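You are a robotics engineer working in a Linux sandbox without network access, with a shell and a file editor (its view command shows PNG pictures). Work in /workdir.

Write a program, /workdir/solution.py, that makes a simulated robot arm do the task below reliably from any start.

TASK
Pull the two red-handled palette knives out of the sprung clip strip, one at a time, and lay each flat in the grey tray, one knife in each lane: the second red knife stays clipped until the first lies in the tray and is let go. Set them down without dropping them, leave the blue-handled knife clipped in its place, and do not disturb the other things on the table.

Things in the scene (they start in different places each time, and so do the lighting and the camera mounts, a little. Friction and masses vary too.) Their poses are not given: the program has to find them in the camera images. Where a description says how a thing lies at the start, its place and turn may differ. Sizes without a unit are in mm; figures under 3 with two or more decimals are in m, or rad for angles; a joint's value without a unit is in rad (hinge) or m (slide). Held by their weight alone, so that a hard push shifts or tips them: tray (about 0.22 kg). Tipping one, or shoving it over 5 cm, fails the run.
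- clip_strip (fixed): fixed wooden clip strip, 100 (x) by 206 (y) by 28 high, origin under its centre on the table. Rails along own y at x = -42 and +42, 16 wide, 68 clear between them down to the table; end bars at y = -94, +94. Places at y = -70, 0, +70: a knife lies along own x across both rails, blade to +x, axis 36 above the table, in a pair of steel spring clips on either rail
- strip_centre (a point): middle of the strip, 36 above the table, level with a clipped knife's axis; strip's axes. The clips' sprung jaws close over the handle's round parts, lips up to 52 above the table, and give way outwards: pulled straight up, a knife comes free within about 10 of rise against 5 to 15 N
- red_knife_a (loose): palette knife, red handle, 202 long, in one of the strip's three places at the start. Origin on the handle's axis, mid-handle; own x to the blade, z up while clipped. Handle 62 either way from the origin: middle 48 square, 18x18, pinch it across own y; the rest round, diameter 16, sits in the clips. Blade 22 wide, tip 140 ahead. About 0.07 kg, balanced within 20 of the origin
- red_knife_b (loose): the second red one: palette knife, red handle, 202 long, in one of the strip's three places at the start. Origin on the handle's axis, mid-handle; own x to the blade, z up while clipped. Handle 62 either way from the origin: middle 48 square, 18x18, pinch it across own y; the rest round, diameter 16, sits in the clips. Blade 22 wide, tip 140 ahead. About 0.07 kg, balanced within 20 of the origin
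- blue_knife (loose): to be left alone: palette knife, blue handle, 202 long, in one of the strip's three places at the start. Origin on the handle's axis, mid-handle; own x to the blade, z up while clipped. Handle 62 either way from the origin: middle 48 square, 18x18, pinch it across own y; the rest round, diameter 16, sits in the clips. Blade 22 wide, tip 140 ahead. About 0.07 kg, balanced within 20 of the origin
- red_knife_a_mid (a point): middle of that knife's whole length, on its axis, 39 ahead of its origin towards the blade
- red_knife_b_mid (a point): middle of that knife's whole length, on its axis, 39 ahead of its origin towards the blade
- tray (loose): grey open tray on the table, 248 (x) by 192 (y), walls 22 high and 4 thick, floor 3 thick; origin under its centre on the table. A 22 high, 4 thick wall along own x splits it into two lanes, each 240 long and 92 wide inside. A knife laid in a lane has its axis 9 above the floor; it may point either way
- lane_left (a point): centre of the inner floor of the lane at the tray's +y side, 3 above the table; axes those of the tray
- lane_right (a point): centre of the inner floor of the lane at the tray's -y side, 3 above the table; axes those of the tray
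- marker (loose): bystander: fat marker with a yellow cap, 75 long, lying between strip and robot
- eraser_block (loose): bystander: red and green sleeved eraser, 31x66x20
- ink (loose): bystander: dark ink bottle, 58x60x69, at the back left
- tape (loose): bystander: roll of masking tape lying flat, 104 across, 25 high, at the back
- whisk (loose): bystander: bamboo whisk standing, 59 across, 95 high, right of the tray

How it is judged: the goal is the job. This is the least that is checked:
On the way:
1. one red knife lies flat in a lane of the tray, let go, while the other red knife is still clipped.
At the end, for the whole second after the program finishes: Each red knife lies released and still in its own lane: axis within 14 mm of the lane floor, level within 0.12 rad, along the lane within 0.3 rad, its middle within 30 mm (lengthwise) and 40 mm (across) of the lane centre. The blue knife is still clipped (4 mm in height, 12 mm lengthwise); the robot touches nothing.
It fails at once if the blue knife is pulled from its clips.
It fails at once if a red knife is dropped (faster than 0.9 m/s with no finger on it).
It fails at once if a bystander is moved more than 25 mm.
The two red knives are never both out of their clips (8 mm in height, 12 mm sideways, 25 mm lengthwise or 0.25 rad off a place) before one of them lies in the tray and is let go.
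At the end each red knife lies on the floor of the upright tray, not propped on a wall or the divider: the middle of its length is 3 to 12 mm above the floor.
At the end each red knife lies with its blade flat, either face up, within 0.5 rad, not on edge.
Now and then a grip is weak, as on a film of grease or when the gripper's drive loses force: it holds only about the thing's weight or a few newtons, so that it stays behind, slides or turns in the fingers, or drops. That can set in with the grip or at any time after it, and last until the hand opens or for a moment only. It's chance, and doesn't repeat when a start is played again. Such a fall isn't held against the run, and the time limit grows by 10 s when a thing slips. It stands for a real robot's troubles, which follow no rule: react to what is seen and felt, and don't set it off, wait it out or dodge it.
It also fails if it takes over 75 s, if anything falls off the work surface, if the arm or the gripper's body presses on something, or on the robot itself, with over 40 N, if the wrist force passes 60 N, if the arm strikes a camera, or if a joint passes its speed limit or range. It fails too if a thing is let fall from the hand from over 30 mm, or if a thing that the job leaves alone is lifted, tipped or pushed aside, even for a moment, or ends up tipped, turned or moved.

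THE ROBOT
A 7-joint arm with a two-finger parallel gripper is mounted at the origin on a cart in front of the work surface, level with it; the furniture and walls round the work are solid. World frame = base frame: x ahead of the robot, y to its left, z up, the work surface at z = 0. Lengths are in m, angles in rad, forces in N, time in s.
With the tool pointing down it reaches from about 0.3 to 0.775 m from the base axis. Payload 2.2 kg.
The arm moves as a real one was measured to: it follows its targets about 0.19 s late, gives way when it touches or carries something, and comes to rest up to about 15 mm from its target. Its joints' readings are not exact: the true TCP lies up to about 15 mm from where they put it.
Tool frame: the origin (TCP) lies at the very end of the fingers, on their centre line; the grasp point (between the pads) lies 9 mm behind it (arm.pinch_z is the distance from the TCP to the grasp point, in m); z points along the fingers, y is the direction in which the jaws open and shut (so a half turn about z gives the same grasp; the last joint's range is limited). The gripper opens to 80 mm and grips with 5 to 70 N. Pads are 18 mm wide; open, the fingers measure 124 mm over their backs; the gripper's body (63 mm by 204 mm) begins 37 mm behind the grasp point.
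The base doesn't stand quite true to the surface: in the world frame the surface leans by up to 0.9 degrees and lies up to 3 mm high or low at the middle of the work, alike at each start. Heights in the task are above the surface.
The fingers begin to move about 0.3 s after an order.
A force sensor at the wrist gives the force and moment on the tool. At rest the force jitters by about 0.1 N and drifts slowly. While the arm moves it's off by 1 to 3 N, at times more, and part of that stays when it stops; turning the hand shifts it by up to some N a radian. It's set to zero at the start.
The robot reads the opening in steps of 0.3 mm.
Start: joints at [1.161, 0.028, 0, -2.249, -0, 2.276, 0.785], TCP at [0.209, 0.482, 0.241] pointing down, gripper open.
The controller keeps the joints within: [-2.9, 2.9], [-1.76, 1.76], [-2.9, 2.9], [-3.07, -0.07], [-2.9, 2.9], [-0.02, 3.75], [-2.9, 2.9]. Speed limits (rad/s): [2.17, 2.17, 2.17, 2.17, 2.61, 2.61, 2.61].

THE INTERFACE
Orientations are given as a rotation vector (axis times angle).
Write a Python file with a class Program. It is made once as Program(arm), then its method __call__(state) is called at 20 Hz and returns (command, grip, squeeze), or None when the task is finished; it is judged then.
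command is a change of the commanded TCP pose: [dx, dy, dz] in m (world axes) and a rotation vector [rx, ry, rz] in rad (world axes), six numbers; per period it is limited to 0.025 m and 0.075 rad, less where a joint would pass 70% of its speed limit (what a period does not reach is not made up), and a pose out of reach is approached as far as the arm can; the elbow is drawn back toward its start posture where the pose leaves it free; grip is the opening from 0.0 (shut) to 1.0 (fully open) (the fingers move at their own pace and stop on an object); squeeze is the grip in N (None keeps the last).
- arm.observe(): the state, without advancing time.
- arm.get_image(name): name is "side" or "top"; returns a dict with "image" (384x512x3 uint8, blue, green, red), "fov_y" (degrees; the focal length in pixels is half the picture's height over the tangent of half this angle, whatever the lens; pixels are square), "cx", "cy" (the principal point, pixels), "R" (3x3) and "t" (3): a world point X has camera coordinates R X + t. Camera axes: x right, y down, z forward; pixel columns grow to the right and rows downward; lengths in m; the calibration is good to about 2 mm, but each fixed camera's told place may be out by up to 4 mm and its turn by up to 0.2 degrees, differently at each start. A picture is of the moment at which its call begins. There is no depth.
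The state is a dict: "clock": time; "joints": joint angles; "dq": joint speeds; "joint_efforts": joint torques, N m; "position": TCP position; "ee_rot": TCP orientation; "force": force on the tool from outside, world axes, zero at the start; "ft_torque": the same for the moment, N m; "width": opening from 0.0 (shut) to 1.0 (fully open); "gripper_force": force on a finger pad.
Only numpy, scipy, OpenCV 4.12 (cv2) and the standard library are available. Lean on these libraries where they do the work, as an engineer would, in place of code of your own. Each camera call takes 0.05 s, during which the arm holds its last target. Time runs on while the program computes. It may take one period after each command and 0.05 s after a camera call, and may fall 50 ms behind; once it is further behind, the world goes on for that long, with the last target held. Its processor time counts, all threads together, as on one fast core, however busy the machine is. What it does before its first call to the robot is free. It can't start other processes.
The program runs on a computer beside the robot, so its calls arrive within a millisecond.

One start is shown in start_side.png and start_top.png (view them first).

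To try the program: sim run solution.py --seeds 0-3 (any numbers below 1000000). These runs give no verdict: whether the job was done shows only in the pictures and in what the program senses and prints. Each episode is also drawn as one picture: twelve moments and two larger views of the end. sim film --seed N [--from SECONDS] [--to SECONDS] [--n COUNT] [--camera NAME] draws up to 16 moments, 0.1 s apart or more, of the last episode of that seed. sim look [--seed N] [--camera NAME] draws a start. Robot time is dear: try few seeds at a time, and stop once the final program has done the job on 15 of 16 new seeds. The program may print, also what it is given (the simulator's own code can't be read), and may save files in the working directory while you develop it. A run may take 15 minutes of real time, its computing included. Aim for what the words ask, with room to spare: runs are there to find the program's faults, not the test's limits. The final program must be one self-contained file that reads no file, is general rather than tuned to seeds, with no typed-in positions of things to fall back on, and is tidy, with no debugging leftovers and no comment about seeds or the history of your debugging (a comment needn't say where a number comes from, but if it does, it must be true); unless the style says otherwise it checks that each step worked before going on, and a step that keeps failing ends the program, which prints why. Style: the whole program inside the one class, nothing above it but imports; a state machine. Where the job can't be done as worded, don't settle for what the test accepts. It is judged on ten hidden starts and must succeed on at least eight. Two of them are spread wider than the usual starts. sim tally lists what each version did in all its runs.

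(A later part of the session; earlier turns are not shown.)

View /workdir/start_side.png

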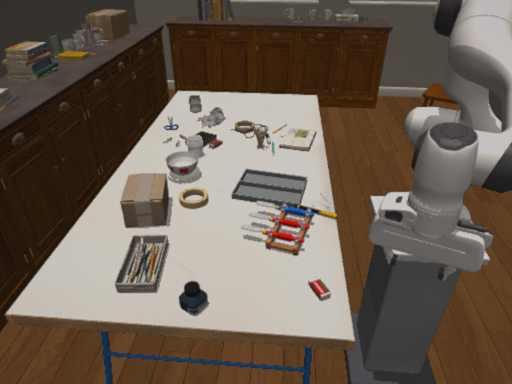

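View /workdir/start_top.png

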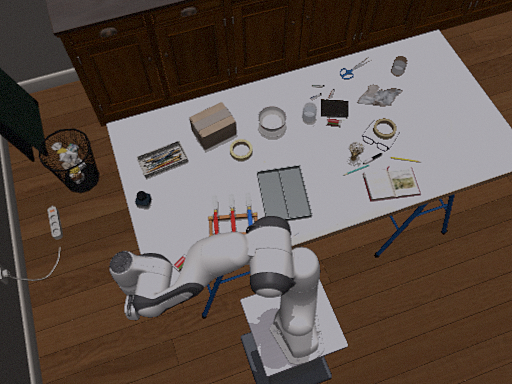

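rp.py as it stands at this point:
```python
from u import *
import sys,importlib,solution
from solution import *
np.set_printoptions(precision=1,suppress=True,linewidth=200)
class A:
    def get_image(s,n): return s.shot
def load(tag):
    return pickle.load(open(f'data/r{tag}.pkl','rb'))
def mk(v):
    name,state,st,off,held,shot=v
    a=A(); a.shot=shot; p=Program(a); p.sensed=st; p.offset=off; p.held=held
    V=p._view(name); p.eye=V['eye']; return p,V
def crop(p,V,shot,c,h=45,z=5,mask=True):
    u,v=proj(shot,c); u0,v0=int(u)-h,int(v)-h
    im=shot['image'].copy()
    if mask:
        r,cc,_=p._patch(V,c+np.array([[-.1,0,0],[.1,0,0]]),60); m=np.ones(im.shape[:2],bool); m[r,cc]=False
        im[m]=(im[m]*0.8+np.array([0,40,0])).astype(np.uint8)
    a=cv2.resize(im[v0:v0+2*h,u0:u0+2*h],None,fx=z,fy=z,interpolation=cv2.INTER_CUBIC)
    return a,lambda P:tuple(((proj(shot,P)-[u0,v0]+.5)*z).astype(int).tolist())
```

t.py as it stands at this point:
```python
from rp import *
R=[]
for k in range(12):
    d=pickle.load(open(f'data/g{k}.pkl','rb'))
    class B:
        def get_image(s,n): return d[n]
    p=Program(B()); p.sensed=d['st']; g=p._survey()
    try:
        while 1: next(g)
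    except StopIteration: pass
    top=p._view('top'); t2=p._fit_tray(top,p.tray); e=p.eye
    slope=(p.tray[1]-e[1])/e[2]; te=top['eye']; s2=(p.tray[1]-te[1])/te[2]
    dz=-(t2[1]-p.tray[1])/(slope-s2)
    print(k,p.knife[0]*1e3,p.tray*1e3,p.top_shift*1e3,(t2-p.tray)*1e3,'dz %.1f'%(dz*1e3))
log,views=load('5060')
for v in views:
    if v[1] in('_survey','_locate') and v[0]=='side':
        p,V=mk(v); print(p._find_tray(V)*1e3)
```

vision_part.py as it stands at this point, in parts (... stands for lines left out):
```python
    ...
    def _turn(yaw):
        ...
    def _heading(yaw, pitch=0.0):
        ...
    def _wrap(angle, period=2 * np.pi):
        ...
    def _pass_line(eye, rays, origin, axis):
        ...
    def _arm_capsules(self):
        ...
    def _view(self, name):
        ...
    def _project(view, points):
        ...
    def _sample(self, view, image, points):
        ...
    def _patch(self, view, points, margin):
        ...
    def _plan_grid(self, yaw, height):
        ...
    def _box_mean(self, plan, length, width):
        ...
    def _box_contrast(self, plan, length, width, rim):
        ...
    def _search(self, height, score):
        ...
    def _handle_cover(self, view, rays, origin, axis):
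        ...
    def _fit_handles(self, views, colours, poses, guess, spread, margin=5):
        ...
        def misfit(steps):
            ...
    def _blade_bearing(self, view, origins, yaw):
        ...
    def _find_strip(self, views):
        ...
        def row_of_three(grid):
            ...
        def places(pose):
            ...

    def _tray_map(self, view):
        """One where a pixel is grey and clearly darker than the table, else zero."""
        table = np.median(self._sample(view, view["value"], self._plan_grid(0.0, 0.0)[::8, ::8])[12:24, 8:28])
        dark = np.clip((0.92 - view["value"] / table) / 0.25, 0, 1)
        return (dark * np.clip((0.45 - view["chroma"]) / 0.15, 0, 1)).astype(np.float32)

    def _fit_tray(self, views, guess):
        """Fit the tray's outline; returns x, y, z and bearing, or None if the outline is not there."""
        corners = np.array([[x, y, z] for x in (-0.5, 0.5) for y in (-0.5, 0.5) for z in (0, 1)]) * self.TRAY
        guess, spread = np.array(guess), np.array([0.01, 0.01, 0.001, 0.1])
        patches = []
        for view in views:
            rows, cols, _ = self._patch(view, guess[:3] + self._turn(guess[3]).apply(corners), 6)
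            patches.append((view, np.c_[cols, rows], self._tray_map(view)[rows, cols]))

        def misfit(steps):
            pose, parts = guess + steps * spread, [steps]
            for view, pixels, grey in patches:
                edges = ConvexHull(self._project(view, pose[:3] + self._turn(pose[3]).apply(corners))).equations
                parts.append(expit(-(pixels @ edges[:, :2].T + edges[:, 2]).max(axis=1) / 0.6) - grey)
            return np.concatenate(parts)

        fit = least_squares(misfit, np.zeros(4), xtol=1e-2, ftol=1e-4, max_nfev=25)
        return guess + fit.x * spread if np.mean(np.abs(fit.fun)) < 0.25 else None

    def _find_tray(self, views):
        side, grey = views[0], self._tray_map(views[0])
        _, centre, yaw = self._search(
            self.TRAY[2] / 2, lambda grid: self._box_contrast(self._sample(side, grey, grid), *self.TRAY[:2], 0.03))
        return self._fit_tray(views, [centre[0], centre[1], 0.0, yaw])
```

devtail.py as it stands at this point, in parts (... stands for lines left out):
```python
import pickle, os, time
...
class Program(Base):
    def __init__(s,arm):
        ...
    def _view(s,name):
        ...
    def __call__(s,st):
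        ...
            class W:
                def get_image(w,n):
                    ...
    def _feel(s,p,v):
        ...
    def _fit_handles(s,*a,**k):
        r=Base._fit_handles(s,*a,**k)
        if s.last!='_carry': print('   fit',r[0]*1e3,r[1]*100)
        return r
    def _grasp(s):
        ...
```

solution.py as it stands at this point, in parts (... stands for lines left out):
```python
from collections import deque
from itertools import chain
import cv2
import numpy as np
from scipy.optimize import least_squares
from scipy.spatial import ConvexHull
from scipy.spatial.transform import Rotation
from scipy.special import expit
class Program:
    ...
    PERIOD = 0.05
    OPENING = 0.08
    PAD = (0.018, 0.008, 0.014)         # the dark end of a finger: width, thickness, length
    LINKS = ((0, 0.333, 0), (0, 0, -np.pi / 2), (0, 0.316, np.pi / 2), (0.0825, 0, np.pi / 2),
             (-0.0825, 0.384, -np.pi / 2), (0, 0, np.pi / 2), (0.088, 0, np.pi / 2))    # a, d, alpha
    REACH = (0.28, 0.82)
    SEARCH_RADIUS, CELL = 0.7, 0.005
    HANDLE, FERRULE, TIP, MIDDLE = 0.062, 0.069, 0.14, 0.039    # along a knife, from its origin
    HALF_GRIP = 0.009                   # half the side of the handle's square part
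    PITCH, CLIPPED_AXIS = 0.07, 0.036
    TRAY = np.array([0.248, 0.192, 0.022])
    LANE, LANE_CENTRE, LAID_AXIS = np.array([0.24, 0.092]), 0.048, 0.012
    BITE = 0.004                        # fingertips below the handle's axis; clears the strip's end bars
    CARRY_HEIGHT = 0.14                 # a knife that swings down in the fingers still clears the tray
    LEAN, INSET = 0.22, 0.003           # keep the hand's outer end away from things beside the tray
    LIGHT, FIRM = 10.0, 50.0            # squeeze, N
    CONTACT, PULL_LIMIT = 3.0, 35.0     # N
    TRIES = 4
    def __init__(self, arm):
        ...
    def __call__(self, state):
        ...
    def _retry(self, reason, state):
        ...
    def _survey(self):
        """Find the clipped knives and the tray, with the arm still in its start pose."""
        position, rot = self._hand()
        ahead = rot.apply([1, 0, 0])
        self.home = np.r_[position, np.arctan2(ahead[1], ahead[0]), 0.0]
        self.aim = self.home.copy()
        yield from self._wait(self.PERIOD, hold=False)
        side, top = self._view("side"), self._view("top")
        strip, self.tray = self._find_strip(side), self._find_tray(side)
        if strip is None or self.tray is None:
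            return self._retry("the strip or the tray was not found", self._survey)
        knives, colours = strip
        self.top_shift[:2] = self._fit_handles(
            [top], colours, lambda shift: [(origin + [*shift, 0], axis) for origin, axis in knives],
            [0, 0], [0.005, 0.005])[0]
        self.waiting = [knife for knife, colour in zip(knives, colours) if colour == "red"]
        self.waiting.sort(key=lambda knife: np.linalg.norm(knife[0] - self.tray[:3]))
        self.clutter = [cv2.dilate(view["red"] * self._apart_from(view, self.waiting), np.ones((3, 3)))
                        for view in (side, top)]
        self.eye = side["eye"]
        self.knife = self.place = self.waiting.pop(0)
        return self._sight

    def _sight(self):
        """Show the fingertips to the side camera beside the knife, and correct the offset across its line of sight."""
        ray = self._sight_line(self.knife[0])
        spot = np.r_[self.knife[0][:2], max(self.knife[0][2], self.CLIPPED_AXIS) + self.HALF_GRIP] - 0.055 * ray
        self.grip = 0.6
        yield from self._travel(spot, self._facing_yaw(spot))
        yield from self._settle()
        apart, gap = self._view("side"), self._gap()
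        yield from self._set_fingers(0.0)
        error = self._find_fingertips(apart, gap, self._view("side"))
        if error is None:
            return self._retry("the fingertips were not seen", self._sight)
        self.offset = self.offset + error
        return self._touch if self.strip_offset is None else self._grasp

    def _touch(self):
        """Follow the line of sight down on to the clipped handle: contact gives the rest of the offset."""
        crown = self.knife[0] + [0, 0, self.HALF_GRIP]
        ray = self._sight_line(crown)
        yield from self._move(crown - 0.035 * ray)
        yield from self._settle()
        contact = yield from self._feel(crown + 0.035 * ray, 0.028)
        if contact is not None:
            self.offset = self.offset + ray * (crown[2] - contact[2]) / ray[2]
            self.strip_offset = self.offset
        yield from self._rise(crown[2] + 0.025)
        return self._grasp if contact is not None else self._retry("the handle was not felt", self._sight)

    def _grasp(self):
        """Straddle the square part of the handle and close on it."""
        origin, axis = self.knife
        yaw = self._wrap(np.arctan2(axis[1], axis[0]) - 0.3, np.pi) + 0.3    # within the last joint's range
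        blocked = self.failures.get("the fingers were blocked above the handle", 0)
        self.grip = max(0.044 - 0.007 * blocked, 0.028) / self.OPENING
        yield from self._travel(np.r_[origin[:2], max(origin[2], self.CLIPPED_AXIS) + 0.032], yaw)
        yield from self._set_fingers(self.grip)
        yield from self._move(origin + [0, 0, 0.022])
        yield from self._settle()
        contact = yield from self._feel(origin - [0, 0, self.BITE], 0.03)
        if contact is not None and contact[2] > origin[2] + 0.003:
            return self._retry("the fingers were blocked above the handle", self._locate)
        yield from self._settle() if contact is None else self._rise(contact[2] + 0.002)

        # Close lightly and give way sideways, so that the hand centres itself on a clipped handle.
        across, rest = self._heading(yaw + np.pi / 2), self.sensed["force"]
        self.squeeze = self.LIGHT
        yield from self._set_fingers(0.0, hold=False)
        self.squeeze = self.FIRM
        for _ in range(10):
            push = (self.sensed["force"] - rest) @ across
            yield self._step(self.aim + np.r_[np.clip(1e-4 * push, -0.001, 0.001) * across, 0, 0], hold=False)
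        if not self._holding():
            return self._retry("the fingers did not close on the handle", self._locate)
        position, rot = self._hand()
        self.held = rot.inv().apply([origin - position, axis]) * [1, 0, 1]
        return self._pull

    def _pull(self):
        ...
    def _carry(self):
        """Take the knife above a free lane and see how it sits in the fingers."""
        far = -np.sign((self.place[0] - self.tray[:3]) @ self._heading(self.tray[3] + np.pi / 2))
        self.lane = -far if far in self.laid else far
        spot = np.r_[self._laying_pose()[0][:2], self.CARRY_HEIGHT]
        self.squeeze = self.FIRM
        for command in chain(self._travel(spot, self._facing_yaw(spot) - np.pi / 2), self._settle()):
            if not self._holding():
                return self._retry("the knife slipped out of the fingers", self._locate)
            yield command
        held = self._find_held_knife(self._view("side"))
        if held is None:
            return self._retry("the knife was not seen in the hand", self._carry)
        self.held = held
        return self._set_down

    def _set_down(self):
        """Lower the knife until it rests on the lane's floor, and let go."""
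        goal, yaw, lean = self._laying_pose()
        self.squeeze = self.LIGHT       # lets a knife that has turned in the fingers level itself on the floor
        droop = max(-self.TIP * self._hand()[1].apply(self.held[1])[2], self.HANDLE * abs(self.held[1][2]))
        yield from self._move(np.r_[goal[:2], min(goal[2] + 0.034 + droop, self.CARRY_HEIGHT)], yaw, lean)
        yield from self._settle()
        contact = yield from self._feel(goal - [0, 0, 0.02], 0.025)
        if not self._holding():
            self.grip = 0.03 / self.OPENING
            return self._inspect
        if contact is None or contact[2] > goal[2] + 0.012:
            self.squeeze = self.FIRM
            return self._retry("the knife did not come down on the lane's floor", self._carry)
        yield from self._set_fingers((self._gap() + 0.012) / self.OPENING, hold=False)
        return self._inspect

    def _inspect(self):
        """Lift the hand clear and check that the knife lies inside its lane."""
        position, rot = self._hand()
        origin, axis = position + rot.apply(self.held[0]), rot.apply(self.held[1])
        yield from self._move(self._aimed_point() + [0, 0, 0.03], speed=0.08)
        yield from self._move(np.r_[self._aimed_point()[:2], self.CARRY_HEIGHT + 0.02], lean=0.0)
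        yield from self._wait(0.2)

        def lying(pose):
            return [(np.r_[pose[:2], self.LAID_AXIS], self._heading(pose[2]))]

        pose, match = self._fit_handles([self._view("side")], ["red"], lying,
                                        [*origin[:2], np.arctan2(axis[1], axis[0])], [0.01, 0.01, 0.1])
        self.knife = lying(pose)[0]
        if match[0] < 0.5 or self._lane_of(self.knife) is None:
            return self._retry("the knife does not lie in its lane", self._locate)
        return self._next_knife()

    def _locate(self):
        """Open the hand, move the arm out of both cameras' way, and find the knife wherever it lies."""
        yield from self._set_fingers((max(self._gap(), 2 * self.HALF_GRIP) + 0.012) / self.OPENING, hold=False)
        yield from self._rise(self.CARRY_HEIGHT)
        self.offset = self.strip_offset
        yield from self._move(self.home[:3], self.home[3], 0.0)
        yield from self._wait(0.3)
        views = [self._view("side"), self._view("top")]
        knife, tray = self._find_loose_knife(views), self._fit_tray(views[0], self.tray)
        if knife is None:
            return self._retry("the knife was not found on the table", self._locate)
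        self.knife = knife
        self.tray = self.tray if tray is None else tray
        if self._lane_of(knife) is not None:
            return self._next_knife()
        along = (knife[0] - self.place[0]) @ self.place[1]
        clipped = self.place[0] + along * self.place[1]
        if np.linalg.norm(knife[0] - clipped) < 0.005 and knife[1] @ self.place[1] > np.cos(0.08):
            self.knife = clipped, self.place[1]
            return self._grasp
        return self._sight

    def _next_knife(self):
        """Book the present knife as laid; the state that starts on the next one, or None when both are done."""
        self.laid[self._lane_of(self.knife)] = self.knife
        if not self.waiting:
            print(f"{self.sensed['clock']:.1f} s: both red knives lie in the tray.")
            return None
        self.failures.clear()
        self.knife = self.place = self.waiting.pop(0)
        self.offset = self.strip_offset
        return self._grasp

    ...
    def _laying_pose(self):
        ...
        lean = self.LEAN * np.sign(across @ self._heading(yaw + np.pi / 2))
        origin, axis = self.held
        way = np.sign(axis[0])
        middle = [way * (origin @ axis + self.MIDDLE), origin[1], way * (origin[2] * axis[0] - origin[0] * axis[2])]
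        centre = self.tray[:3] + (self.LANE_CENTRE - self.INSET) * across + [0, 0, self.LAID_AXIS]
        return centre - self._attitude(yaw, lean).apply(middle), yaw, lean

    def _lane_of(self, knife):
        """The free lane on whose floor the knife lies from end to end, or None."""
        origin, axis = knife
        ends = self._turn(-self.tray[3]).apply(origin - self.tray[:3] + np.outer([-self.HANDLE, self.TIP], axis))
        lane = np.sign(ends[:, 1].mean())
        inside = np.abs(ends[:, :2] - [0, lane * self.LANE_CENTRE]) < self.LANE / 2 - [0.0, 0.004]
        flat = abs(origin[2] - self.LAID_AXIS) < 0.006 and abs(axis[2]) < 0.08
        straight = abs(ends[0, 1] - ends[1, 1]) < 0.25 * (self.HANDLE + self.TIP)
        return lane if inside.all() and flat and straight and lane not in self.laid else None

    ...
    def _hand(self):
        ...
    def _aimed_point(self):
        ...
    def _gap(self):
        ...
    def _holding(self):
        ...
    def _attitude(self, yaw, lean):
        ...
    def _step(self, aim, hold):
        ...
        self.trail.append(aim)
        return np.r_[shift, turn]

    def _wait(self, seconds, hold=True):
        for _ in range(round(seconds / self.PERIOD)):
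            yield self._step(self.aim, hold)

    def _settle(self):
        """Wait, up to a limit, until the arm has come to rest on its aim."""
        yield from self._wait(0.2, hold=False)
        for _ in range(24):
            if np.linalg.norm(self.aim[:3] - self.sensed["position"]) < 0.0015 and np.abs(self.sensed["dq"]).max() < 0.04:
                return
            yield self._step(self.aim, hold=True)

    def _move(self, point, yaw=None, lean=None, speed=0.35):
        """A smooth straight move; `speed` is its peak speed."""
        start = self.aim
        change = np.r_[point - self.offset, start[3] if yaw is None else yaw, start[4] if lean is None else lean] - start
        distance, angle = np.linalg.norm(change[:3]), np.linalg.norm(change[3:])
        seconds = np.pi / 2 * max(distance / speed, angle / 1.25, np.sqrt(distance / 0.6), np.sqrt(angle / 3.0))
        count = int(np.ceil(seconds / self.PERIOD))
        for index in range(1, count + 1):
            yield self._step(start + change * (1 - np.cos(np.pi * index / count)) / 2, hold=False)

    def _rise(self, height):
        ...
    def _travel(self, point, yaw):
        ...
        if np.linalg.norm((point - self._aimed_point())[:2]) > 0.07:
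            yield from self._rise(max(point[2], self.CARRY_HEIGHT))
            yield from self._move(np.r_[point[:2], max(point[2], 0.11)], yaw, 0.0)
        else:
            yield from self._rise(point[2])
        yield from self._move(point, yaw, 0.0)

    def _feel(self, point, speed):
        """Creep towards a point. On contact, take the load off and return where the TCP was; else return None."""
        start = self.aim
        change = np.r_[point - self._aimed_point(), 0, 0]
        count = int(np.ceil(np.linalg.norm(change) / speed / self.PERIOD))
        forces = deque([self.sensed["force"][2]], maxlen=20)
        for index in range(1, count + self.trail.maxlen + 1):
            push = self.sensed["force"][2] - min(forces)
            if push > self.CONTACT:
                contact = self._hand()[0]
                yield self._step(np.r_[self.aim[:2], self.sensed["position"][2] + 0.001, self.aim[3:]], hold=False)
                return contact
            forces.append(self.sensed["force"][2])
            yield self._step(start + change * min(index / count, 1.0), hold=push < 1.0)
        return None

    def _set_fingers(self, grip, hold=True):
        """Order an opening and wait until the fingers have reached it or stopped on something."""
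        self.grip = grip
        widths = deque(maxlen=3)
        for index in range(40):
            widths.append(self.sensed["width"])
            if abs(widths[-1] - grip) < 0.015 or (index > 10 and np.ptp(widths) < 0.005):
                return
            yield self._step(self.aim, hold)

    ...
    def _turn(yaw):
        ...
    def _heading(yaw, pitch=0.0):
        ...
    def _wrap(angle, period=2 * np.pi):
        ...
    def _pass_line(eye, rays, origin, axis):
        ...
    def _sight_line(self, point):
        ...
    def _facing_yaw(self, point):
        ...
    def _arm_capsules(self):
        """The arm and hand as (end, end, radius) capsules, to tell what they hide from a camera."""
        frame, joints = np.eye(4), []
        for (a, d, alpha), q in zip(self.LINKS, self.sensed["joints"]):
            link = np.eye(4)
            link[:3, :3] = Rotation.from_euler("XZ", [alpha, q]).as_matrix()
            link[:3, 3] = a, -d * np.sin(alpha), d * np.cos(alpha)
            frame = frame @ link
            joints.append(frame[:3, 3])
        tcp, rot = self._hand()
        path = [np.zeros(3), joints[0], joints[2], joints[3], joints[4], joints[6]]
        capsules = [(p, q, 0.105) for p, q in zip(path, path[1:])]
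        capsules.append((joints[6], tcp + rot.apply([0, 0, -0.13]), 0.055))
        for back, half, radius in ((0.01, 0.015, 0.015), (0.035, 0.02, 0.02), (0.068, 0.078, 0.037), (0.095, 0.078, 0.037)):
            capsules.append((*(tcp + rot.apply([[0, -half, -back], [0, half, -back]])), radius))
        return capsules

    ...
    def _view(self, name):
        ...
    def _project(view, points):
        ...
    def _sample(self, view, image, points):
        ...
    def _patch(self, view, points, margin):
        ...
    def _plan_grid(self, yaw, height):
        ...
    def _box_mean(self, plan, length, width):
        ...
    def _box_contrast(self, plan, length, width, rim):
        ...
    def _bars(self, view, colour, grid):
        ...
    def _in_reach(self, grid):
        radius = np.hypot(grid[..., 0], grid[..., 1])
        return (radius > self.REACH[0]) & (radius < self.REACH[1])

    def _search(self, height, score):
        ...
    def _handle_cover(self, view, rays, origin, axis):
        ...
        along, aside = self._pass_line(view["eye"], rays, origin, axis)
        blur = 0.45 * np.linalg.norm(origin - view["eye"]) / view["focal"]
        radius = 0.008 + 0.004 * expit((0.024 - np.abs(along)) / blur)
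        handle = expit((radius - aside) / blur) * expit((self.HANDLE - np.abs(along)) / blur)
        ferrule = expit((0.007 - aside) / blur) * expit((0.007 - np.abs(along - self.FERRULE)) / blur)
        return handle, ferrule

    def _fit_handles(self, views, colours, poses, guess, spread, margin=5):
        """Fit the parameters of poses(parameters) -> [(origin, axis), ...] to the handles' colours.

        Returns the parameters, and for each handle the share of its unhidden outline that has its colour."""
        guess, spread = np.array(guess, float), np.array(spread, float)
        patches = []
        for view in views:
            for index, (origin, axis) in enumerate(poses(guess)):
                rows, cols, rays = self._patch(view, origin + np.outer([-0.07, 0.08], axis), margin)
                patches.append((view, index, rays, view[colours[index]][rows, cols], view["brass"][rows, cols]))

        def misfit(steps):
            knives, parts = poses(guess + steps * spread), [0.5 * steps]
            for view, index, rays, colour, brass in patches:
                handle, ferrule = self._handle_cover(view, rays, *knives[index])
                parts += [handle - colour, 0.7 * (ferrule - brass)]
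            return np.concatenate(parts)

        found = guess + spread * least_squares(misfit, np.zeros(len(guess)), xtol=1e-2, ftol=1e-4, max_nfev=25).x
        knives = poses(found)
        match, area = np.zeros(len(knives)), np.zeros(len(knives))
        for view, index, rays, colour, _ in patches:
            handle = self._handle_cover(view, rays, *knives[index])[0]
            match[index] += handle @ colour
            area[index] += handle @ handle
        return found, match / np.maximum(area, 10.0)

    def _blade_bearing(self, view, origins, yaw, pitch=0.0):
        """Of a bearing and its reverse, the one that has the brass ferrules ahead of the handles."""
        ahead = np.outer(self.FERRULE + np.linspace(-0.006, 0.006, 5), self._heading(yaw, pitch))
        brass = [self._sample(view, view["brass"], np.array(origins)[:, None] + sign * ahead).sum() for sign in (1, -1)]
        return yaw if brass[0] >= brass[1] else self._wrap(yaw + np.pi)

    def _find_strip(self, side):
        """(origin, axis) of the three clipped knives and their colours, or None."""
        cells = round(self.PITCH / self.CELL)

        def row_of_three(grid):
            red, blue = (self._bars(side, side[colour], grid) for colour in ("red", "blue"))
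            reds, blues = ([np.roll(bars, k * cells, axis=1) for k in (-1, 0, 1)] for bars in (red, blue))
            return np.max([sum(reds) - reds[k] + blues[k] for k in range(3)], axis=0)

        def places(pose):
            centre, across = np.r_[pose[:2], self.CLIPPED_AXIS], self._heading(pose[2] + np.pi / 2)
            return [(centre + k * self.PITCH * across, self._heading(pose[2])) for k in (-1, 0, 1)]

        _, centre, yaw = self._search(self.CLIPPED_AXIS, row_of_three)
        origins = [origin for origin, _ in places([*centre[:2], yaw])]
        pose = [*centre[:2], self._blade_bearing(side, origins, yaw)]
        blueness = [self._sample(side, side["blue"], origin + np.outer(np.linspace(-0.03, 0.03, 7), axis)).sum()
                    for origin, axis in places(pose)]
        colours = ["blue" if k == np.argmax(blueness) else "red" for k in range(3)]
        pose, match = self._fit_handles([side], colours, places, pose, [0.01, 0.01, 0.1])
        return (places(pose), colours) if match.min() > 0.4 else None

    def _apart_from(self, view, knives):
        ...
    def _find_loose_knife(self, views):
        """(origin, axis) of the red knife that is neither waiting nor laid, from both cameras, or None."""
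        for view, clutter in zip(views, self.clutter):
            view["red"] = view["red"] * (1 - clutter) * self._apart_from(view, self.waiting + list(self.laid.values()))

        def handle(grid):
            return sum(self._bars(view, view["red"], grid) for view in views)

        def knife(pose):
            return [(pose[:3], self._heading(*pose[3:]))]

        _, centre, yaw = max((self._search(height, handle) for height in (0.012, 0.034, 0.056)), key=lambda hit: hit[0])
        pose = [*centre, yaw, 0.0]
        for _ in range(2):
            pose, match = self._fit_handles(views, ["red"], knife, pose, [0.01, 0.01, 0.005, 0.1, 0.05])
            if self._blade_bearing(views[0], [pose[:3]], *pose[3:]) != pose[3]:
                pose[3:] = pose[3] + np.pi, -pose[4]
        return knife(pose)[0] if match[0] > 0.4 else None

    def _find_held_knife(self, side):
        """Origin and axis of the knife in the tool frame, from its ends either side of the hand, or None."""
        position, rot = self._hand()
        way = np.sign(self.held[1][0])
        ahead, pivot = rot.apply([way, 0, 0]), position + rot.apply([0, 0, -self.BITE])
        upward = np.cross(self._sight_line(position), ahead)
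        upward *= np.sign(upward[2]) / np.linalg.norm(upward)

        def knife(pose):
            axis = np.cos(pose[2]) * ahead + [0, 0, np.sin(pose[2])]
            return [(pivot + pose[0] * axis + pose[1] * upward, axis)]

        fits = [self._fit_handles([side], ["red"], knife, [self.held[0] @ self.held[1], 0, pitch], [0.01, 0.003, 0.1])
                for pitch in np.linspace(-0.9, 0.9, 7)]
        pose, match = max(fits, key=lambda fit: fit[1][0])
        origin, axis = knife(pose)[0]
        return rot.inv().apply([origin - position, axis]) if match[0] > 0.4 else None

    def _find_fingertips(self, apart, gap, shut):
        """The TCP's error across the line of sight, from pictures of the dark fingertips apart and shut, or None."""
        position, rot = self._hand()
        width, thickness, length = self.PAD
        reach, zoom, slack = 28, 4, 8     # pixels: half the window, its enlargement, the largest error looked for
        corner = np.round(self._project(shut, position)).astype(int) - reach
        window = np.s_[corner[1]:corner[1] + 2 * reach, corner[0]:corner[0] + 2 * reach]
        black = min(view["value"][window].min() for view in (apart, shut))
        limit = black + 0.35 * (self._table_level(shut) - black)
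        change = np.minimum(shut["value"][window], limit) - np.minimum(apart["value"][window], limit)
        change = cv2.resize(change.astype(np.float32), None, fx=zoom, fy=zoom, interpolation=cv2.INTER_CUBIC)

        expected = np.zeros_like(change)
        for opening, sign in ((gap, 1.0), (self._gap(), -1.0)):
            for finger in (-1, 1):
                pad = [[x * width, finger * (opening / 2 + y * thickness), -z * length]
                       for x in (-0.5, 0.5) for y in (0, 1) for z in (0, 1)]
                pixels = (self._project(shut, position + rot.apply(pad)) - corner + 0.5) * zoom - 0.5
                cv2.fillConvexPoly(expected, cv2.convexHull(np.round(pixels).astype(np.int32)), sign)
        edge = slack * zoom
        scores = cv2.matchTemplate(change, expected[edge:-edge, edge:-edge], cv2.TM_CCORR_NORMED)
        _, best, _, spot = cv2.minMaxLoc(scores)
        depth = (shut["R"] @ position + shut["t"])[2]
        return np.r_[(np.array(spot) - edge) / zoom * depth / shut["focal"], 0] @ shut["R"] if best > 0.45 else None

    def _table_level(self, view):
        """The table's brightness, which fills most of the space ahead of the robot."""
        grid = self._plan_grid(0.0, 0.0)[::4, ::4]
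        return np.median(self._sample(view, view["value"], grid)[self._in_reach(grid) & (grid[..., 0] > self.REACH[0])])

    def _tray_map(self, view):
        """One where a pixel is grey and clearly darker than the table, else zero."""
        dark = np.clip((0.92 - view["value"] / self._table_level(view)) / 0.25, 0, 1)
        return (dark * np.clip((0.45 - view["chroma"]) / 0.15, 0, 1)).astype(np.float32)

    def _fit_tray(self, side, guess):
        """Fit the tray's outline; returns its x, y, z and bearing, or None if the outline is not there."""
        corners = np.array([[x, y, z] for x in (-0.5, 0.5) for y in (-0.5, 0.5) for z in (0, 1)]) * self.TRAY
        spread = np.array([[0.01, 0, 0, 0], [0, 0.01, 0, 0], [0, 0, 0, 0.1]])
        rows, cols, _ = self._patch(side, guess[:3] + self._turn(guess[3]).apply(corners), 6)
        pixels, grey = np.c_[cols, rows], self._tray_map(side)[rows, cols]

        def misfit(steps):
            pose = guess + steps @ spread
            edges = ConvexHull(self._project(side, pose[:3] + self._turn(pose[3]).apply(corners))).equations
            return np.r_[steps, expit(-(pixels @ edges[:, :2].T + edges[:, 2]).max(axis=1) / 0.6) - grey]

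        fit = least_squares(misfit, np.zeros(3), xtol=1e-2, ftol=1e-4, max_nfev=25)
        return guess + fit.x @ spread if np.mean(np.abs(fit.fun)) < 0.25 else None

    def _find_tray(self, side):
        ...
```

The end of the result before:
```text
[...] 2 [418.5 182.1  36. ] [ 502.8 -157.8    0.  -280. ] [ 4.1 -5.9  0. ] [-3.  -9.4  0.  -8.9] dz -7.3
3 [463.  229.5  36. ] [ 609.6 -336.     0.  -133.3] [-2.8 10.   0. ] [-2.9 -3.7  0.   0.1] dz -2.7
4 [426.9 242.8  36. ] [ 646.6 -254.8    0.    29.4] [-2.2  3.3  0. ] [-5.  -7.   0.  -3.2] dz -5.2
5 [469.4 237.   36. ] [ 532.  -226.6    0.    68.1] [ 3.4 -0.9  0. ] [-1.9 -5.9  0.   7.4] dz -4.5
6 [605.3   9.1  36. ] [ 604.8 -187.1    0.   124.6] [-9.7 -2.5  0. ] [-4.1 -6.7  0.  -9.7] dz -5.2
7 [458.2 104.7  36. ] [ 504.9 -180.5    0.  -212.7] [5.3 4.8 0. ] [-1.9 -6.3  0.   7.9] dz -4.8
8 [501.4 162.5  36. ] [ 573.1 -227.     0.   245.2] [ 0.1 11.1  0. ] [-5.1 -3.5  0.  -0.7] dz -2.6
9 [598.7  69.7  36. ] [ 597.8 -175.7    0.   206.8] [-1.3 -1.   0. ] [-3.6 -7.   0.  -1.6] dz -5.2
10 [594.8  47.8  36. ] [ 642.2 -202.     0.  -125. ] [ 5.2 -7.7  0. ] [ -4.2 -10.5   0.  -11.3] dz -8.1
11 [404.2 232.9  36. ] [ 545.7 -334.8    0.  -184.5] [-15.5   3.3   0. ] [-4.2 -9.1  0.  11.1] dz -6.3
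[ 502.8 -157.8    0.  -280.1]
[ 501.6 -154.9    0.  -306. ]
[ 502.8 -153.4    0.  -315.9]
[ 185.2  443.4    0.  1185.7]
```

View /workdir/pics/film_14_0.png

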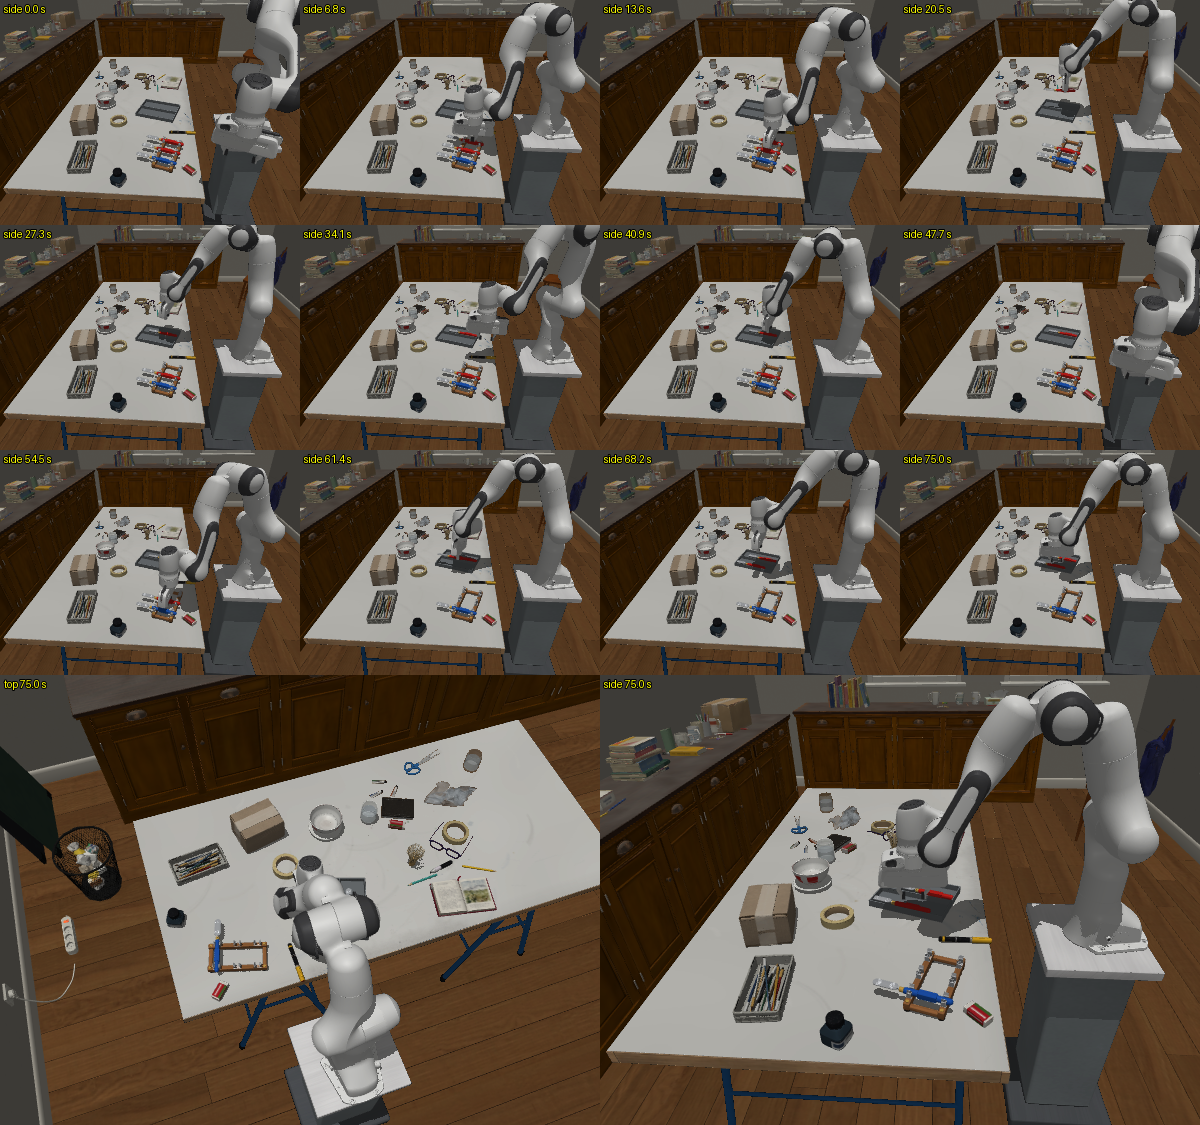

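```bash
cd /workdir; cat > ed.py <<'E'
def edit(pairs,f='solution.py'):
    s=open(f).read()
    for a,b in pairs:
        if isinstance(a,tuple):
            i=s.index(a[0]); j=s.index(a[1],i) if a[1] else len(s); s=s[:i]+b+s[j:]
        else:
            assert s.count(a)==1,(s.count(a),a); s=s.replace(a,b)
    open(f,'w').write(s)
E
python3 - <<'E'
from ed import edit
edit([
(("    def _fit_handles","    def _blade_bearing"),'''    def _fit_handles(self, views, colours, poses, guesses, spread):
        """Fit the parameters of poses(parameters) -> [(origin, axis), ...] to the handles' colours.

        Returns the best fit from any of the guesses, and the least share of a handle's outline that has its colour."""
        guesses, spread = np.atleast_2d(guesses).astype(float), np.array(spread)
        patches = []
        for view in views:
            for index, colour in enumerate(colours):
                ends = [origin + reach * axis for origin, axis in (poses(guess)[index] for guess in guesses)
                        for reach in (-0.07, 0.08)]
                rows, cols, rays = self._patch(view, ends, 6)
                patches.append((view, index, rays, view[colour][rows, cols], view["brass"][rows, cols]))

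        def misfit(steps, guess):
            knives, parts = poses(guess + steps * spread), [0.5 * steps]
            for view, index, rays, colour, brass in patches:
                handle, ferrule = self._handle_cover(view, rays, *knives[index])
                parts += [handle - colour, 0.7 * (ferrule - brass)]
            return np.concatenate(parts)

        fits = [least_squares(misfit, np.zeros(len(spread)), args=(guess,), xtol=1e-2, ftol=1e-4, max_nfev=20)
                for guess in guesses]
        best = np.argmin([fit.cost for fit in fits])
        found = guesses[best] + spread * fits[best].x
        match, area = np.zeros(len(colours)), np.zeros(len(colours))
        for view, index, rays, colour, _ in patches:
            handle = self._handle_cover(view, rays, *poses(found)[index])[0]
            match[index] += handle @ colour
            area[index] += handle @ handle
        return found, np.min(match / np.maximum(area, 10.0))

'''),
("if match.min() > 0.4","if match > 0.4"),
("knife(pose)[0] if match[0] > 0.4","knife(pose)[0] if match > 0.4"),
(("        fits = [self._fit_handles([side]","    def _find_fingertips"),'''        guesses = [[self.held[0] @ self.held[1], 0, pitch] for pitch in np.linspace(-0.8, 0.8, 5)]
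        pose, match = self._fit_handles([side], ["red"], knife, guesses, [0.01, 0.003, 0.1])
        origin, axis = knife(pose)[0]
        return rot.inv().apply([origin - position, axis]) if match > 0.4 else None

'''),
("(0.068, 0.078, 0.037), (0.095, 0.078, 0.037)","(0.066, 0.078, 0.033), (0.095, 0.078, 0.033)"),
('''        radius = np.hypot(grid[..., 0], grid[..., 1])
        return (radius > self.REACH[0]) & (radius < self.REACH[1])''','''        return (grid[..., 0] > self.REACH[0]) & (np.hypot(grid[..., 0], grid[..., 1]) < self.REACH[1])'''),
("[self._in_reach(grid) & (grid[..., 0] > self.REACH[0])]","[self._in_reach(grid)]"),
(("    def _fit_tray",None),'''    def _fit_tray(self, views, guess):
        """Fit the tray's outline in both cameras; its x, y, z and bearing, or None if the outline is not there."""
        corners = np.array([[x, y, z] for x in (-0.5, 0.5) for y in (-0.5, 0.5) for z in (0, 1)]) * self.TRAY
        spread = np.array([0.01, 0.01, 0.002, 0.1])
        patches = []
        for view, weight in zip(views, (1.0, 0.5)):
            rows, cols, _ = self._patch(view, guess[:3] + self._turn(guess[3]).apply(corners), 6)
            patches.append((view, weight, np.c_[cols, rows], self._tray_map(view)[rows, cols]))

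        def misfit(steps):
            pose, parts = guess + steps * spread, [0.5 * steps]
            for view, weight, pixels, grey in patches:
                edges = ConvexHull(self._project(view, pose[:3] + self._turn(pose[3]).apply(corners))).equations
                outside = (pixels @ edges[:, :2].T + edges[:, 2]).max(axis=1)
                parts.append(weight * (expit(-outside / 0.6) - grey))
            return np.concatenate(parts)

        fit = least_squares(misfit, np.zeros(4), xtol=1e-2, ftol=1e-4, max_nfev=25)
        return guess + fit.x * spread if np.mean(np.abs(fit.fun)) < 0.2 else None

    def _find_tray(self, views):
        side, grey = views[0], self._tray_map(views[0])
        _, centre, yaw = self._search(
            self.TRAY[2] / 2, lambda grid: self._box_contrast(self._sample(side, grey, grid), *self.TRAY[:2], 0.03))
        return self._fit_tray(views, np.r_[centre[:2], 0.0, yaw])
'''),
(('        side, top = self._view("side"), self._view("top")',"        self.waiting = [knife"),'''        side = self._view("side")
        strip = self._find_strip(side)
        if strip is None:
            return self._retry("the clipped knives were not found", self._survey)
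        knives, colours = strip
        self.top_shift[:2] += self._fit_handles(
            [self._view("top")], colours, lambda shift: [(origin + [*shift, 0], axis) for origin, axis in knives],
            [0, 0], [0.005, 0.005])[0]
        top = self._view("top")
        self.tray = self._find_tray([side, top])
        if self.tray is None:
            return self._retry("the tray was not found", self._survey)
'''),
("self._fit_tray(views[0], self.tray)","self._fit_tray(views, self.tray)"),
("np.r_[pose[:2], self.LAID_AXIS]","np.r_[pose[:2], self.tray[2] + self.LAID_AXIS]"),
('''        if match[0] < 0.5 or self._lane_of(self.knife) is None:
            return self._retry("the knife does not lie in its lane", self._locate)
        return self._next_knife()''','''        lane = self._lane_of(self.knife, slack=-0.002)
        if match < 0.5 or lane is None:
            return self._retry("the knife was not seen to lie well inside a lane", self._locate)
        return self._next_knife(lane)'''),
('''        if self._lane_of(knife) is not None:
            return self._next_knife()''','''        lane = self._lane_of(knife, slack=0.004)
        if lane is not None:
            return self._next_knife(lane)'''),
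("def _next_knife(self):","def _next_knife(self, lane):"),
("self.laid[self._lane_of(self.knife)]","self.laid[lane]"),
('''    def _lane_of(self, knife):
        """The free lane on whose floor the knife lies from end to end, or None."""''','''    def _lane_of(self, knife, slack):
        """The free lane on whose floor the knife lies from end to end, or None. Its ends may be `slack` too far out."""'''),
("self.LANE / 2 - [0.0, 0.004]","self.LANE / 2 - [0.0, self.HALF_GRIP] + slack"),
("abs(origin[2] - self.LAID_AXIS) < 0.006 and abs(axis[2]) < 0.08","abs(origin[2] - self.tray[2] - self.LAID_AXIS) < 0.007 and abs(axis[2]) < 0.05"),
(("    def _settle","    def _move"),'''    def _settle(self, within=0.002):
        """Wait, up to a limit, until the arm has come to rest on its aim."""
        yield from self._wait(0.2, hold=False)
        for _ in range(20):
            before = self.sensed["position"]
            yield self._step(self.aim, hold=True)
            now = self.sensed["position"]
            if np.linalg.norm(self.aim[:3] - now) < within and np.linalg.norm(now - before) < 0.25 * within:
                return

'''),
(("    def _feel","    def _set_fingers"),'''    def _feel(self, point, speed):
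        """Creep down towards a point. On contact, take the load off and return where the TCP was; else None."""
        start, goal = self.aim, np.r_[point - self.offset, self.aim[3:]]
        count = int(np.ceil(np.linalg.norm(goal - start) / speed / self.PERIOD))
        forces = deque([self.sensed["force"][2]], maxlen=24)
        height = self.sensed["position"][2]
        for index in range(1, count + 2 * self.trail.maxlen):
            fall, height = height - self.sensed["position"][2], self.sensed["position"][2]
            push = self.sensed["force"][2] - min(forces)
            forces.append(self.sensed["force"][2])
            if push > self.CONTACT:
                contact = self._hand()[0]
                yield self._step(np.r_[self.aim[:2], height + 0.004, self.aim[3:]], hold=False)
                return contact
            if height - fall * self.trail.maxlen < goal[2] + 0.0005:    # the arm's lag will carry it the rest of the way
                break
            yield self._step(start + (goal - start) * min(index / count, 1.0), hold=push < 1.5)
        self.aim = goal
        return None

'''),
('''        yield from self._travel(np.r_[origin[:2], max(origin[2], self.CLIPPED_AXIS) + 0.032], yaw)
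        yield from self._set_fingers(self.grip)
        yield from self._move(origin + [0, 0, 0.022])
''','''        yield from self._travel(np.r_[origin[:2], max(origin[2], self.CLIPPED_AXIS) + 0.038], yaw)
        yield from self._set_fingers(self.grip)
        yield from self._move(origin + [0, 0, 0.026], speed=0.15)
'''),
("        yield from self._settle() if contact is None else self._rise(contact[2] + 0.002)\n",""),
("yield from self._rise(crown[2] + 0.025)","yield from self._rise(crown[2] + 0.03)"),
("range(10):\n            push","range(6):\n            push"),
("np.clip(1e-4 * push, -0.001, 0.001)","np.clip(2e-4 * push, -0.001, 0.001)"),
("- np.pi / 2), self._settle())","- np.pi / 2), self._settle(0.005))"),
("        yield from self._move(crown - 0.035 * ray)\n        yield from self._settle()\n        contact = yield from self._feel(crown + 0.035 * ray, 0.028)",
 "        yield from self._move(crown - 0.035 * ray)\n        yield from self._settle(0.003)\n        contact = yield from self._feel(crown + 0.035 * ray, 0.03)"),
("        yield from self._settle()\n        contact = yield from self._feel(goal","        yield from self._settle(0.003)\n        contact = yield from self._feel(goal"),
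("self._move(np.r_[goal[:2], min(goal[2] + 0.034 + droop, self.CARRY_HEIGHT)], yaw, lean)","self._move(np.r_[goal[:2], min(goal[2] + 0.034 + droop, self.CARRY_HEIGHT)], yaw, lean, 0.2)"),
("angle / 1.25,","angle / 1.2,"),
])
edit([("        if s.last!='_carry': print(","        print(")],'devtail.py')
E
cat > t.py <<'E'
from rp import *
import time
log,views=load('5060')
for v in views:
    if v[1]=='_carry':
        p,V=mk(v); t=time.process_time(); print(p._find_held_knife(V)*1e3,time.process_time()-t)
E
python3 t.py; cat solution.py devtail.py > dev.py; sim run dev.py --seeds 0-2
```

```text
[[   2.1   -1.8   -0.5]
 [1000.     0.     2.3]] 0.06825719200000002
[[   2.5   -1.4   -1.6]
 [1000.    -0.1  -11.8]] 0.06413362
seed 0: ran (37.17 s, 0.42 s of it while the program computed)
  peaks (forces smoothed over 0.04 s; joint_speed as a share of its limit): {'wrist_N': 7.68, 'joint_speed': 0.43}
  printed:
    0.0 _survey hand [209.9 481.6 242. ] off [0. 0. 0.] gap 80.0 knife None held None
       fit [ 438.8  249.2 -295.1] 85.76220816580053
       fit [ 4.  -5.9] 98.27253207433276
    0.1 _sight hand [209.9 481.6 242. ] off [0. 0. 0.] gap 80.0 knife [ 418.5  182.2   36.   956.8 -290.8    0. ] held None
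    4.3 _touch hand [413.7 227.4  75. ] off [-7.1  2.9 -5.3] gap 1.0 knife [ 418.5  182.2   36.   956.8 -290.8    0. ] held None
       feel to [417.2 155.6  22.3] contact [418.6 180.   43.4]
    6.8 _grasp hand [422.7 180.3  50.1] off [-7.   4.8 -3.7] gap 0.5 knife [ 418.5  182.2   36.   956.8 -290.8    0. ] held None
       feel to [418.5 182.2  32. ] contact None
       grasp err (tool) [-1.1 -0.6 -4.6] F [-1.3 -2.6  5.5]
    12.3 _pull hand [419.4 181.3  31.4] off [-7.   4.8 -3.7] gap 17.6 knife [ 418.5  182.2   36.   956.8 -290.8    0. ] held [ -1.1  -0.   -4.6 999.9  -0.   -8.3]
    14.2 _carry hand [429.  187.8 110.7] off [-7.   4.8 -3.7] gap 17.6 knife [ 418.5  182.2   36.   956.8 -290.8    0. ] held [ -1.1  -0.   -4.6 999.9  -0.   -8.3]
       fit [ 4.9 -5.1  5. ] 86.67285089408772
    16.2 _set_down hand [ 455.1 -200.9  137.1] off [-7.   4.8 -3.7] gap 17.6 knife [ 418.5  182.2   36.   956.8 -290.8    0. ] held [   4.9   -2.4    0.4 1000.1    0.1   -5. ]
       feel to [ 447.9 -202.1  -14.4] contact [ 445.8 -201.5    9.5]
    19.7 _inspect hand [ 449.4 -202.8   10.7] off [-7.   4.8 -3.7] gap 29.2 knife [ 418.5  182.2   36.   956.8 -290.8    0. ] held [   4.9   -2.4    0.4 1000.1    0.1   -5. ]
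       fit [ 452. -199. -315.] 108.76498444929823
    21.2 _grasp hand [ 458.9 -210.9  157.5] off [-7.   4.8 -3.7] gap 29.9 knife [ 438.8  249.2   36.   956.8 -290.8    0. ] held [   4.9   -2.4    0.4 1000.1    0.1   -5. ]
       feel to [438.8 249.2  32. ] contact None
       grasp err (tool) [-1.9 -0.8 -4.9] F [-1.5 -2.8  5.3]
    26.7 _pull hand [440.5 247.8  31.1] off [-7.   4.8 -3.7] gap 17.6 knife [ 438.8  249.2   36.   956.8 -290.8    0. ] held [  -1.9   -0.    -4.9 1000.     0.     5.5]
    28.5 _carry hand [451.  251.9 110.9] off [-7.   4.8 -3.7] gap 17.6 knife [ 438.8  249.2   36.   956.8 -290.8    0. ] held [  -1.9   -0.    -4.9 1000.     0.     5.5]
       fit [ 2.1 -4.4 15.4] 84.35417978456383
    30.4 _set_down hand [ 480.4 -112.4  137. ] off [-7.   4.8 -3.7] gap 17.6 knife [ 438.8  249.2   36.   956.8 -290.8    0. ] held [   2.1   -2.2   -0.2 1000.1    0.2  -15.4]
       feel to [ 475.7 -116.3  -16. ] contact [ 473.6 -116.1    5.5]
    34.3 _inspect hand [ 476.9 -117.7    7. ] off [-7.   4.8 -3.7] gap 29.2 knife [ 438.8  249.2   36.   956.8 -290.8    0. ] held [   2.1   -2.2   -0.2 1000.1    0.2  -15.4]
       fit [ 477.8 -115.6 -287.1] 108.22610901606555
    35.8 s: both red knives lie in the tray.
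    35.8 None hand [ 490.6 -117.7  157.4] off [-7.   4.8 -3.7] gap 29.9 knife [ 477.8 -115.6    4.6  959.1 -283.2    0. ] held [   2.1   -2.2   -0.2 1000.1    0.2  -15.4]
    tag 5031 tray [ 503.2 -168.9   -7.4 -282.7] top [ 4.  -5.9  0. ] [(np.float64(-1.0), array([-1.8,  3.6])), (np.float64(1.0), array([-0.2, -4. ]))]
seed 1: ran (42.09 s, 0.39 s of it while the program computed)
  peaks (forces smoothed over 0.04 s; joint_speed as a share of its limit): {'wrist_N': 8.5, 'joint_speed': 0.42}
  printed:
    0.0 _survey hand [209.9 481.6 242. ] off [0. 0. 0.] gap 80.0 knife None held None
       fit [444.2 297.  271.8] 85.74717886110366
       fit [-2.9  9.7] 0.0
    0.1 _sight hand [209.9 481.6 242. ] off [0. 0. 0.] gap 80.0 knife [463.  229.5  36.  963.3 268.5   0. ] held None
    4.3 _touch hand [457.1 270.6  81.2] off [-6.8  0.  -0.6] gap 1.0 knife [463.  229.5  36.  963.3 268.5   0. ] held None
       feel to [462.5 203.9  21.2] contact [463.4 234.4  49.3]
    6.5 _grasp hand [467.  229.1  50.6] off [-6.9 -4.6 -4.9] gap 0.5 knife [463.  229.5  36.  963.3 268.5   0. ] held None
       feel to [463.  229.5  32. ] contact None
       grasp err (tool) [-1.  -2.  -5.7] F [-2.1 -1.6  3.8]
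    11.4 _pull hand [464.4 227.9  30.3] off [-6.9 -4.6 -4.9] gap 17.6 knife [463.  229.5  36.  963.3 268.5   0. ] held [  -1.    -0.    -5.7 1000.    -0.    -9.3]
    13.3 _carry hand [474.1 235.4 111.1] off [-6.9 -4.6 -4.9] gap 17.6 knife [463.  229.5  36.  963.3 268.5   0. ] held [  -1.    -0.    -5.7 1000.    -0.    -9.3]
       fit [ 7.7 -2.7 52.3] 91.81299846693327
    16.8 _set_down hand [ 567.5 -377.4  138.6] off [-6.9 -4.6 -4.9] gap 17.6 knife [463.  229.5  36.  963.3 268.5   0. ] held [  7.7  -1.1  -2.  999.2   0.1 -52.3]
       feel to [ 556.9 -379.9  -11.6] contact [ 558.  -380.6    4.8]
    21.1 _inspect hand [ 560.  -383.3    6.4] off [-6.9 -4.6 -4.9] gap 29.2 knife [463.  229.5  36.  963.3 268.5   0. ] held [  7.7  -1.1  -2.  999.2   0.1 -52.3]
       fit [ 563.1 -370.  -164. ] 103.44997539533098
    22.7 _grasp hand [ 563.8 -389.8  159.7] off [-6.9 -4.6 -4.9] gap 29.9 knife [425.4 364.4  36.  963.3 268.5   0. ] held [  7.7  -1.1  -2.  999.2   0.1 -52.3]
       feel to [425.4 364.4  32. ] contact None
       grasp err (tool) [-1.7 -1.4 -4.7] F [-2.2 -2.8  5. ]
    29.6 _pull hand [427.4 363.5  31.3] off [-6.9 -4.6 -4.9] gap 17.6 knife [425.4 364.4  36.  963.3 268.5   0. ] held [ -1.7  -0.   -4.7 999.9  -0.   -0.2]
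    31.4 _carry hand [435.6 371.7 112.4] off [-6.9 -4.6 -4.9] gap 17.6 knife [425.4 364.4  36.  963.3 268.5   0. ] held [ -1.7  -0.   -4.7 999.9  -0.   -0.2]
       fit [ 7.1 -2.4 31.4] 90.29812596671236
    35.3 _set_down hand [ 579.  -288.1  140.5] off [-6.9 -4.6 -4.9] gap 17.6 knife [425.4 364.4  36.  963.3 268.5   0. ] held [  7.1  -1.1  -2.1 999.8  -0.2 -31.3]
       feel to [ 569.7 -290.   -12.3] contact [ 567.1 -288.5    4.3]
    39.2 _inspect hand [ 569.  -289.4    6. ] off [-6.9 -4.6 -4.9] gap 29.2 knife [425.4 364.4  36.  963.3 268.5   0. ] held [  7.1  -1.1  -2.1 999.8  -0.2 -31.3]
       fit [ 574.6 -279.3 -153.8] 107.46301545303427
    40.7 s: both red knives lie in the tray.
    40.7 None hand [ 583.5 -292.1  159.6] off [-6.9 -4.6 -4.9] gap 29.9 knife [ 574.6 -279.3    9.7  988.2 -153.2    0. ] held [  7.1  -1.1  -2.1 999.8  -0.2 -31.3]
    tag 6094 tray [ 609.5 -340.2   -2.3 -134. ] top [-2.9  9.7  0. ] [(np.float64(-1.0), array([-3., 11.])), (np.float64(1.0), array([-3.7,  6.9]))]
seed 2: ran (40.83 s, 0.38 s of it while the program computed)
  peaks (forces smoothed over 0.04 s; joint_speed as a share of its limit): {'wrist_N': 9.56, 'joint_speed': 0.42}
  printed:
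    0.0 _survey hand [209.9 481.6 242. ] off [0. 0. 0.] gap 80.0 knife None held None
       fit [ 504.5  269.3 -247.6] 86.6776868407878
       fit [ 1.  -4.8] 85.71772139847499
    0.1 _sight hand [209.9 481.6 242. ] off [0. 0. 0.] gap 80.0 knife [ 504.5  269.3   36.   969.5 -245.1    0. ] held None
    4.5 _touch hand [500.8 313.8  76.1] off [-2.8  4.3 -6.6] gap 1.0 knife [ 504.5  269.3   36.   969.5 -245.1    0. ] held None
       feel to [505.2 244.2  20.6] contact [503.7 265.6  43.9]
    7.9 _grasp hand [507.4 265.7  50.4] off [-2.8  5.4 -5.5] gap 0.5 knife [ 504.5  269.3   36.   969.5 -245.1    0. ] held None
       feel to [504.5 269.3  32. ] contact None
       grasp err (tool) [-2.5 -3.3 -4.4] F [-3.2 -2.3  4.8]
    13.5 _pull hand [506.  265.5  31.6] off [-2.8  5.4 -5.5] gap 17.6 knife [ 504.5  269.3   36.   969.5 -245.1    0. ] held [  -2.5   -0.    -4.4 1000.    -0.    -1.9]
    15.3 _carry hand [515.5 272.2 113.7] off [-2.8  5.4 -5.5] gap 17.6 knife [ 504.5  269.3   36.   969.5 -245.1    0. ] held [  -2.5   -0.    -4.4 1000.    -0.    -1.9]
       fit [ 6.5 -6.  30.1] 85.4786528423358
    17.6 _set_down hand [ 516.2 -180.2  137.1] off [-2.8  5.4 -5.5] gap 17.6 knife [ 504.5  269.3   36.   969.5 -245.1    0. ] held [   6.5   -3.     1.1 1000.1    0.5  -30.1]
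       feel to [ 505.9 -182.4  -15.7] contact [ 505.5 -182.8    5.5]
    21.8 _inspect hand [ 508.7 -183.6    6.7] off [-2.8  5.4 -5.5] gap 29.2 knife [ 504.5  269.3   36.   969.5 -245.1    0. ] held [   6.5   -3.     1.1 1000.1    0.5  -30.1]
       fit [ 513.9 -181.2 -127.6] 107.58816760632189
    23.4 _grasp hand [ 516.5 -189.5  157.8] off [-2.8  5.4 -5.5] gap 29.9 knife [ 521.6  337.2   36.   969.5 -245.1    0. ] held [   6.5   -3.     1.1 1000.1    0.5  -30.1]
       feel to [521.6 337.2  32. ] contact None
       grasp err (tool) [-2.8 -2.  -4.6] F [-4.4 -3.4  5.9]
    29.4 _pull hand [523.9 334.5  31.4] off [-2.8  5.4 -5.5] gap 17.6 knife [ 521.6  337.2   36.   969.5 -245.1    0. ] held [ -2.8  -0.   -4.6 999.9  -0.    1.9]
    31.2 _carry hand [532.8 340.6 114.1] off [-2.8  5.4 -5.5] gap 17.6 knife [ 521.6  337.2   36.   969.5 -245.1    0. ] held [ -2.8  -0.   -4.6 999.9  -0.    1.9]
       fit [ 4.5 -5.1 32.1] 89.210388616348
    33.9 _set_down hand [526.6 -89.1 138.1] off [-2.8  5.4 -5.5] gap 17.6 knife [ 521.6  337.2   36.   969.5 -245.1    0. ] held [  4.5  -2.6   0.3 999.5  -0.1 -32.1]
       feel to [516.2 -93.  -17.7] contact [516.6 -93.1   3.9]
    37.9 _inspect hand [519.6 -91.7   5.4] off [-2.8  5.4 -5.5] gap 29.2 knife [ 521.6  337.2   36.   969.5 -245.1    0. ] held [  4.5  -2.6   0.3 999.5  -0.1 -32.1]
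       fit [ 523.7  -94.3 -114.2] 107.20051302089433
    39.5 s: both red knives lie in the tray.
    39.5 None hand [532.3 -92.4 157.7] off [-2.8  5.4 -5.5] gap 29.9 knife [ 523.7  -94.3    2.4  993.5 -113.9    0. ] held [  4.5  -2.6   0.3 999.5  -0.1 -32.1]
    tag 5556 tray [ 555.6 -139.2   -9.6  -92.5] top [ 1.  -4.8  0. ] [(np.float64(-1.0), array([1.3, 0.9])), (np.float64(1.0), array([ 3. , -7.1]))]
seed 0 drawn, picture: /workdir/pics/film_17_0.png
seed 1 drawn, picture: /workdir/pics/film_17_1.png
seed 2 drawn, picture: /workdir/pics/film_17_2.png
3 run
```

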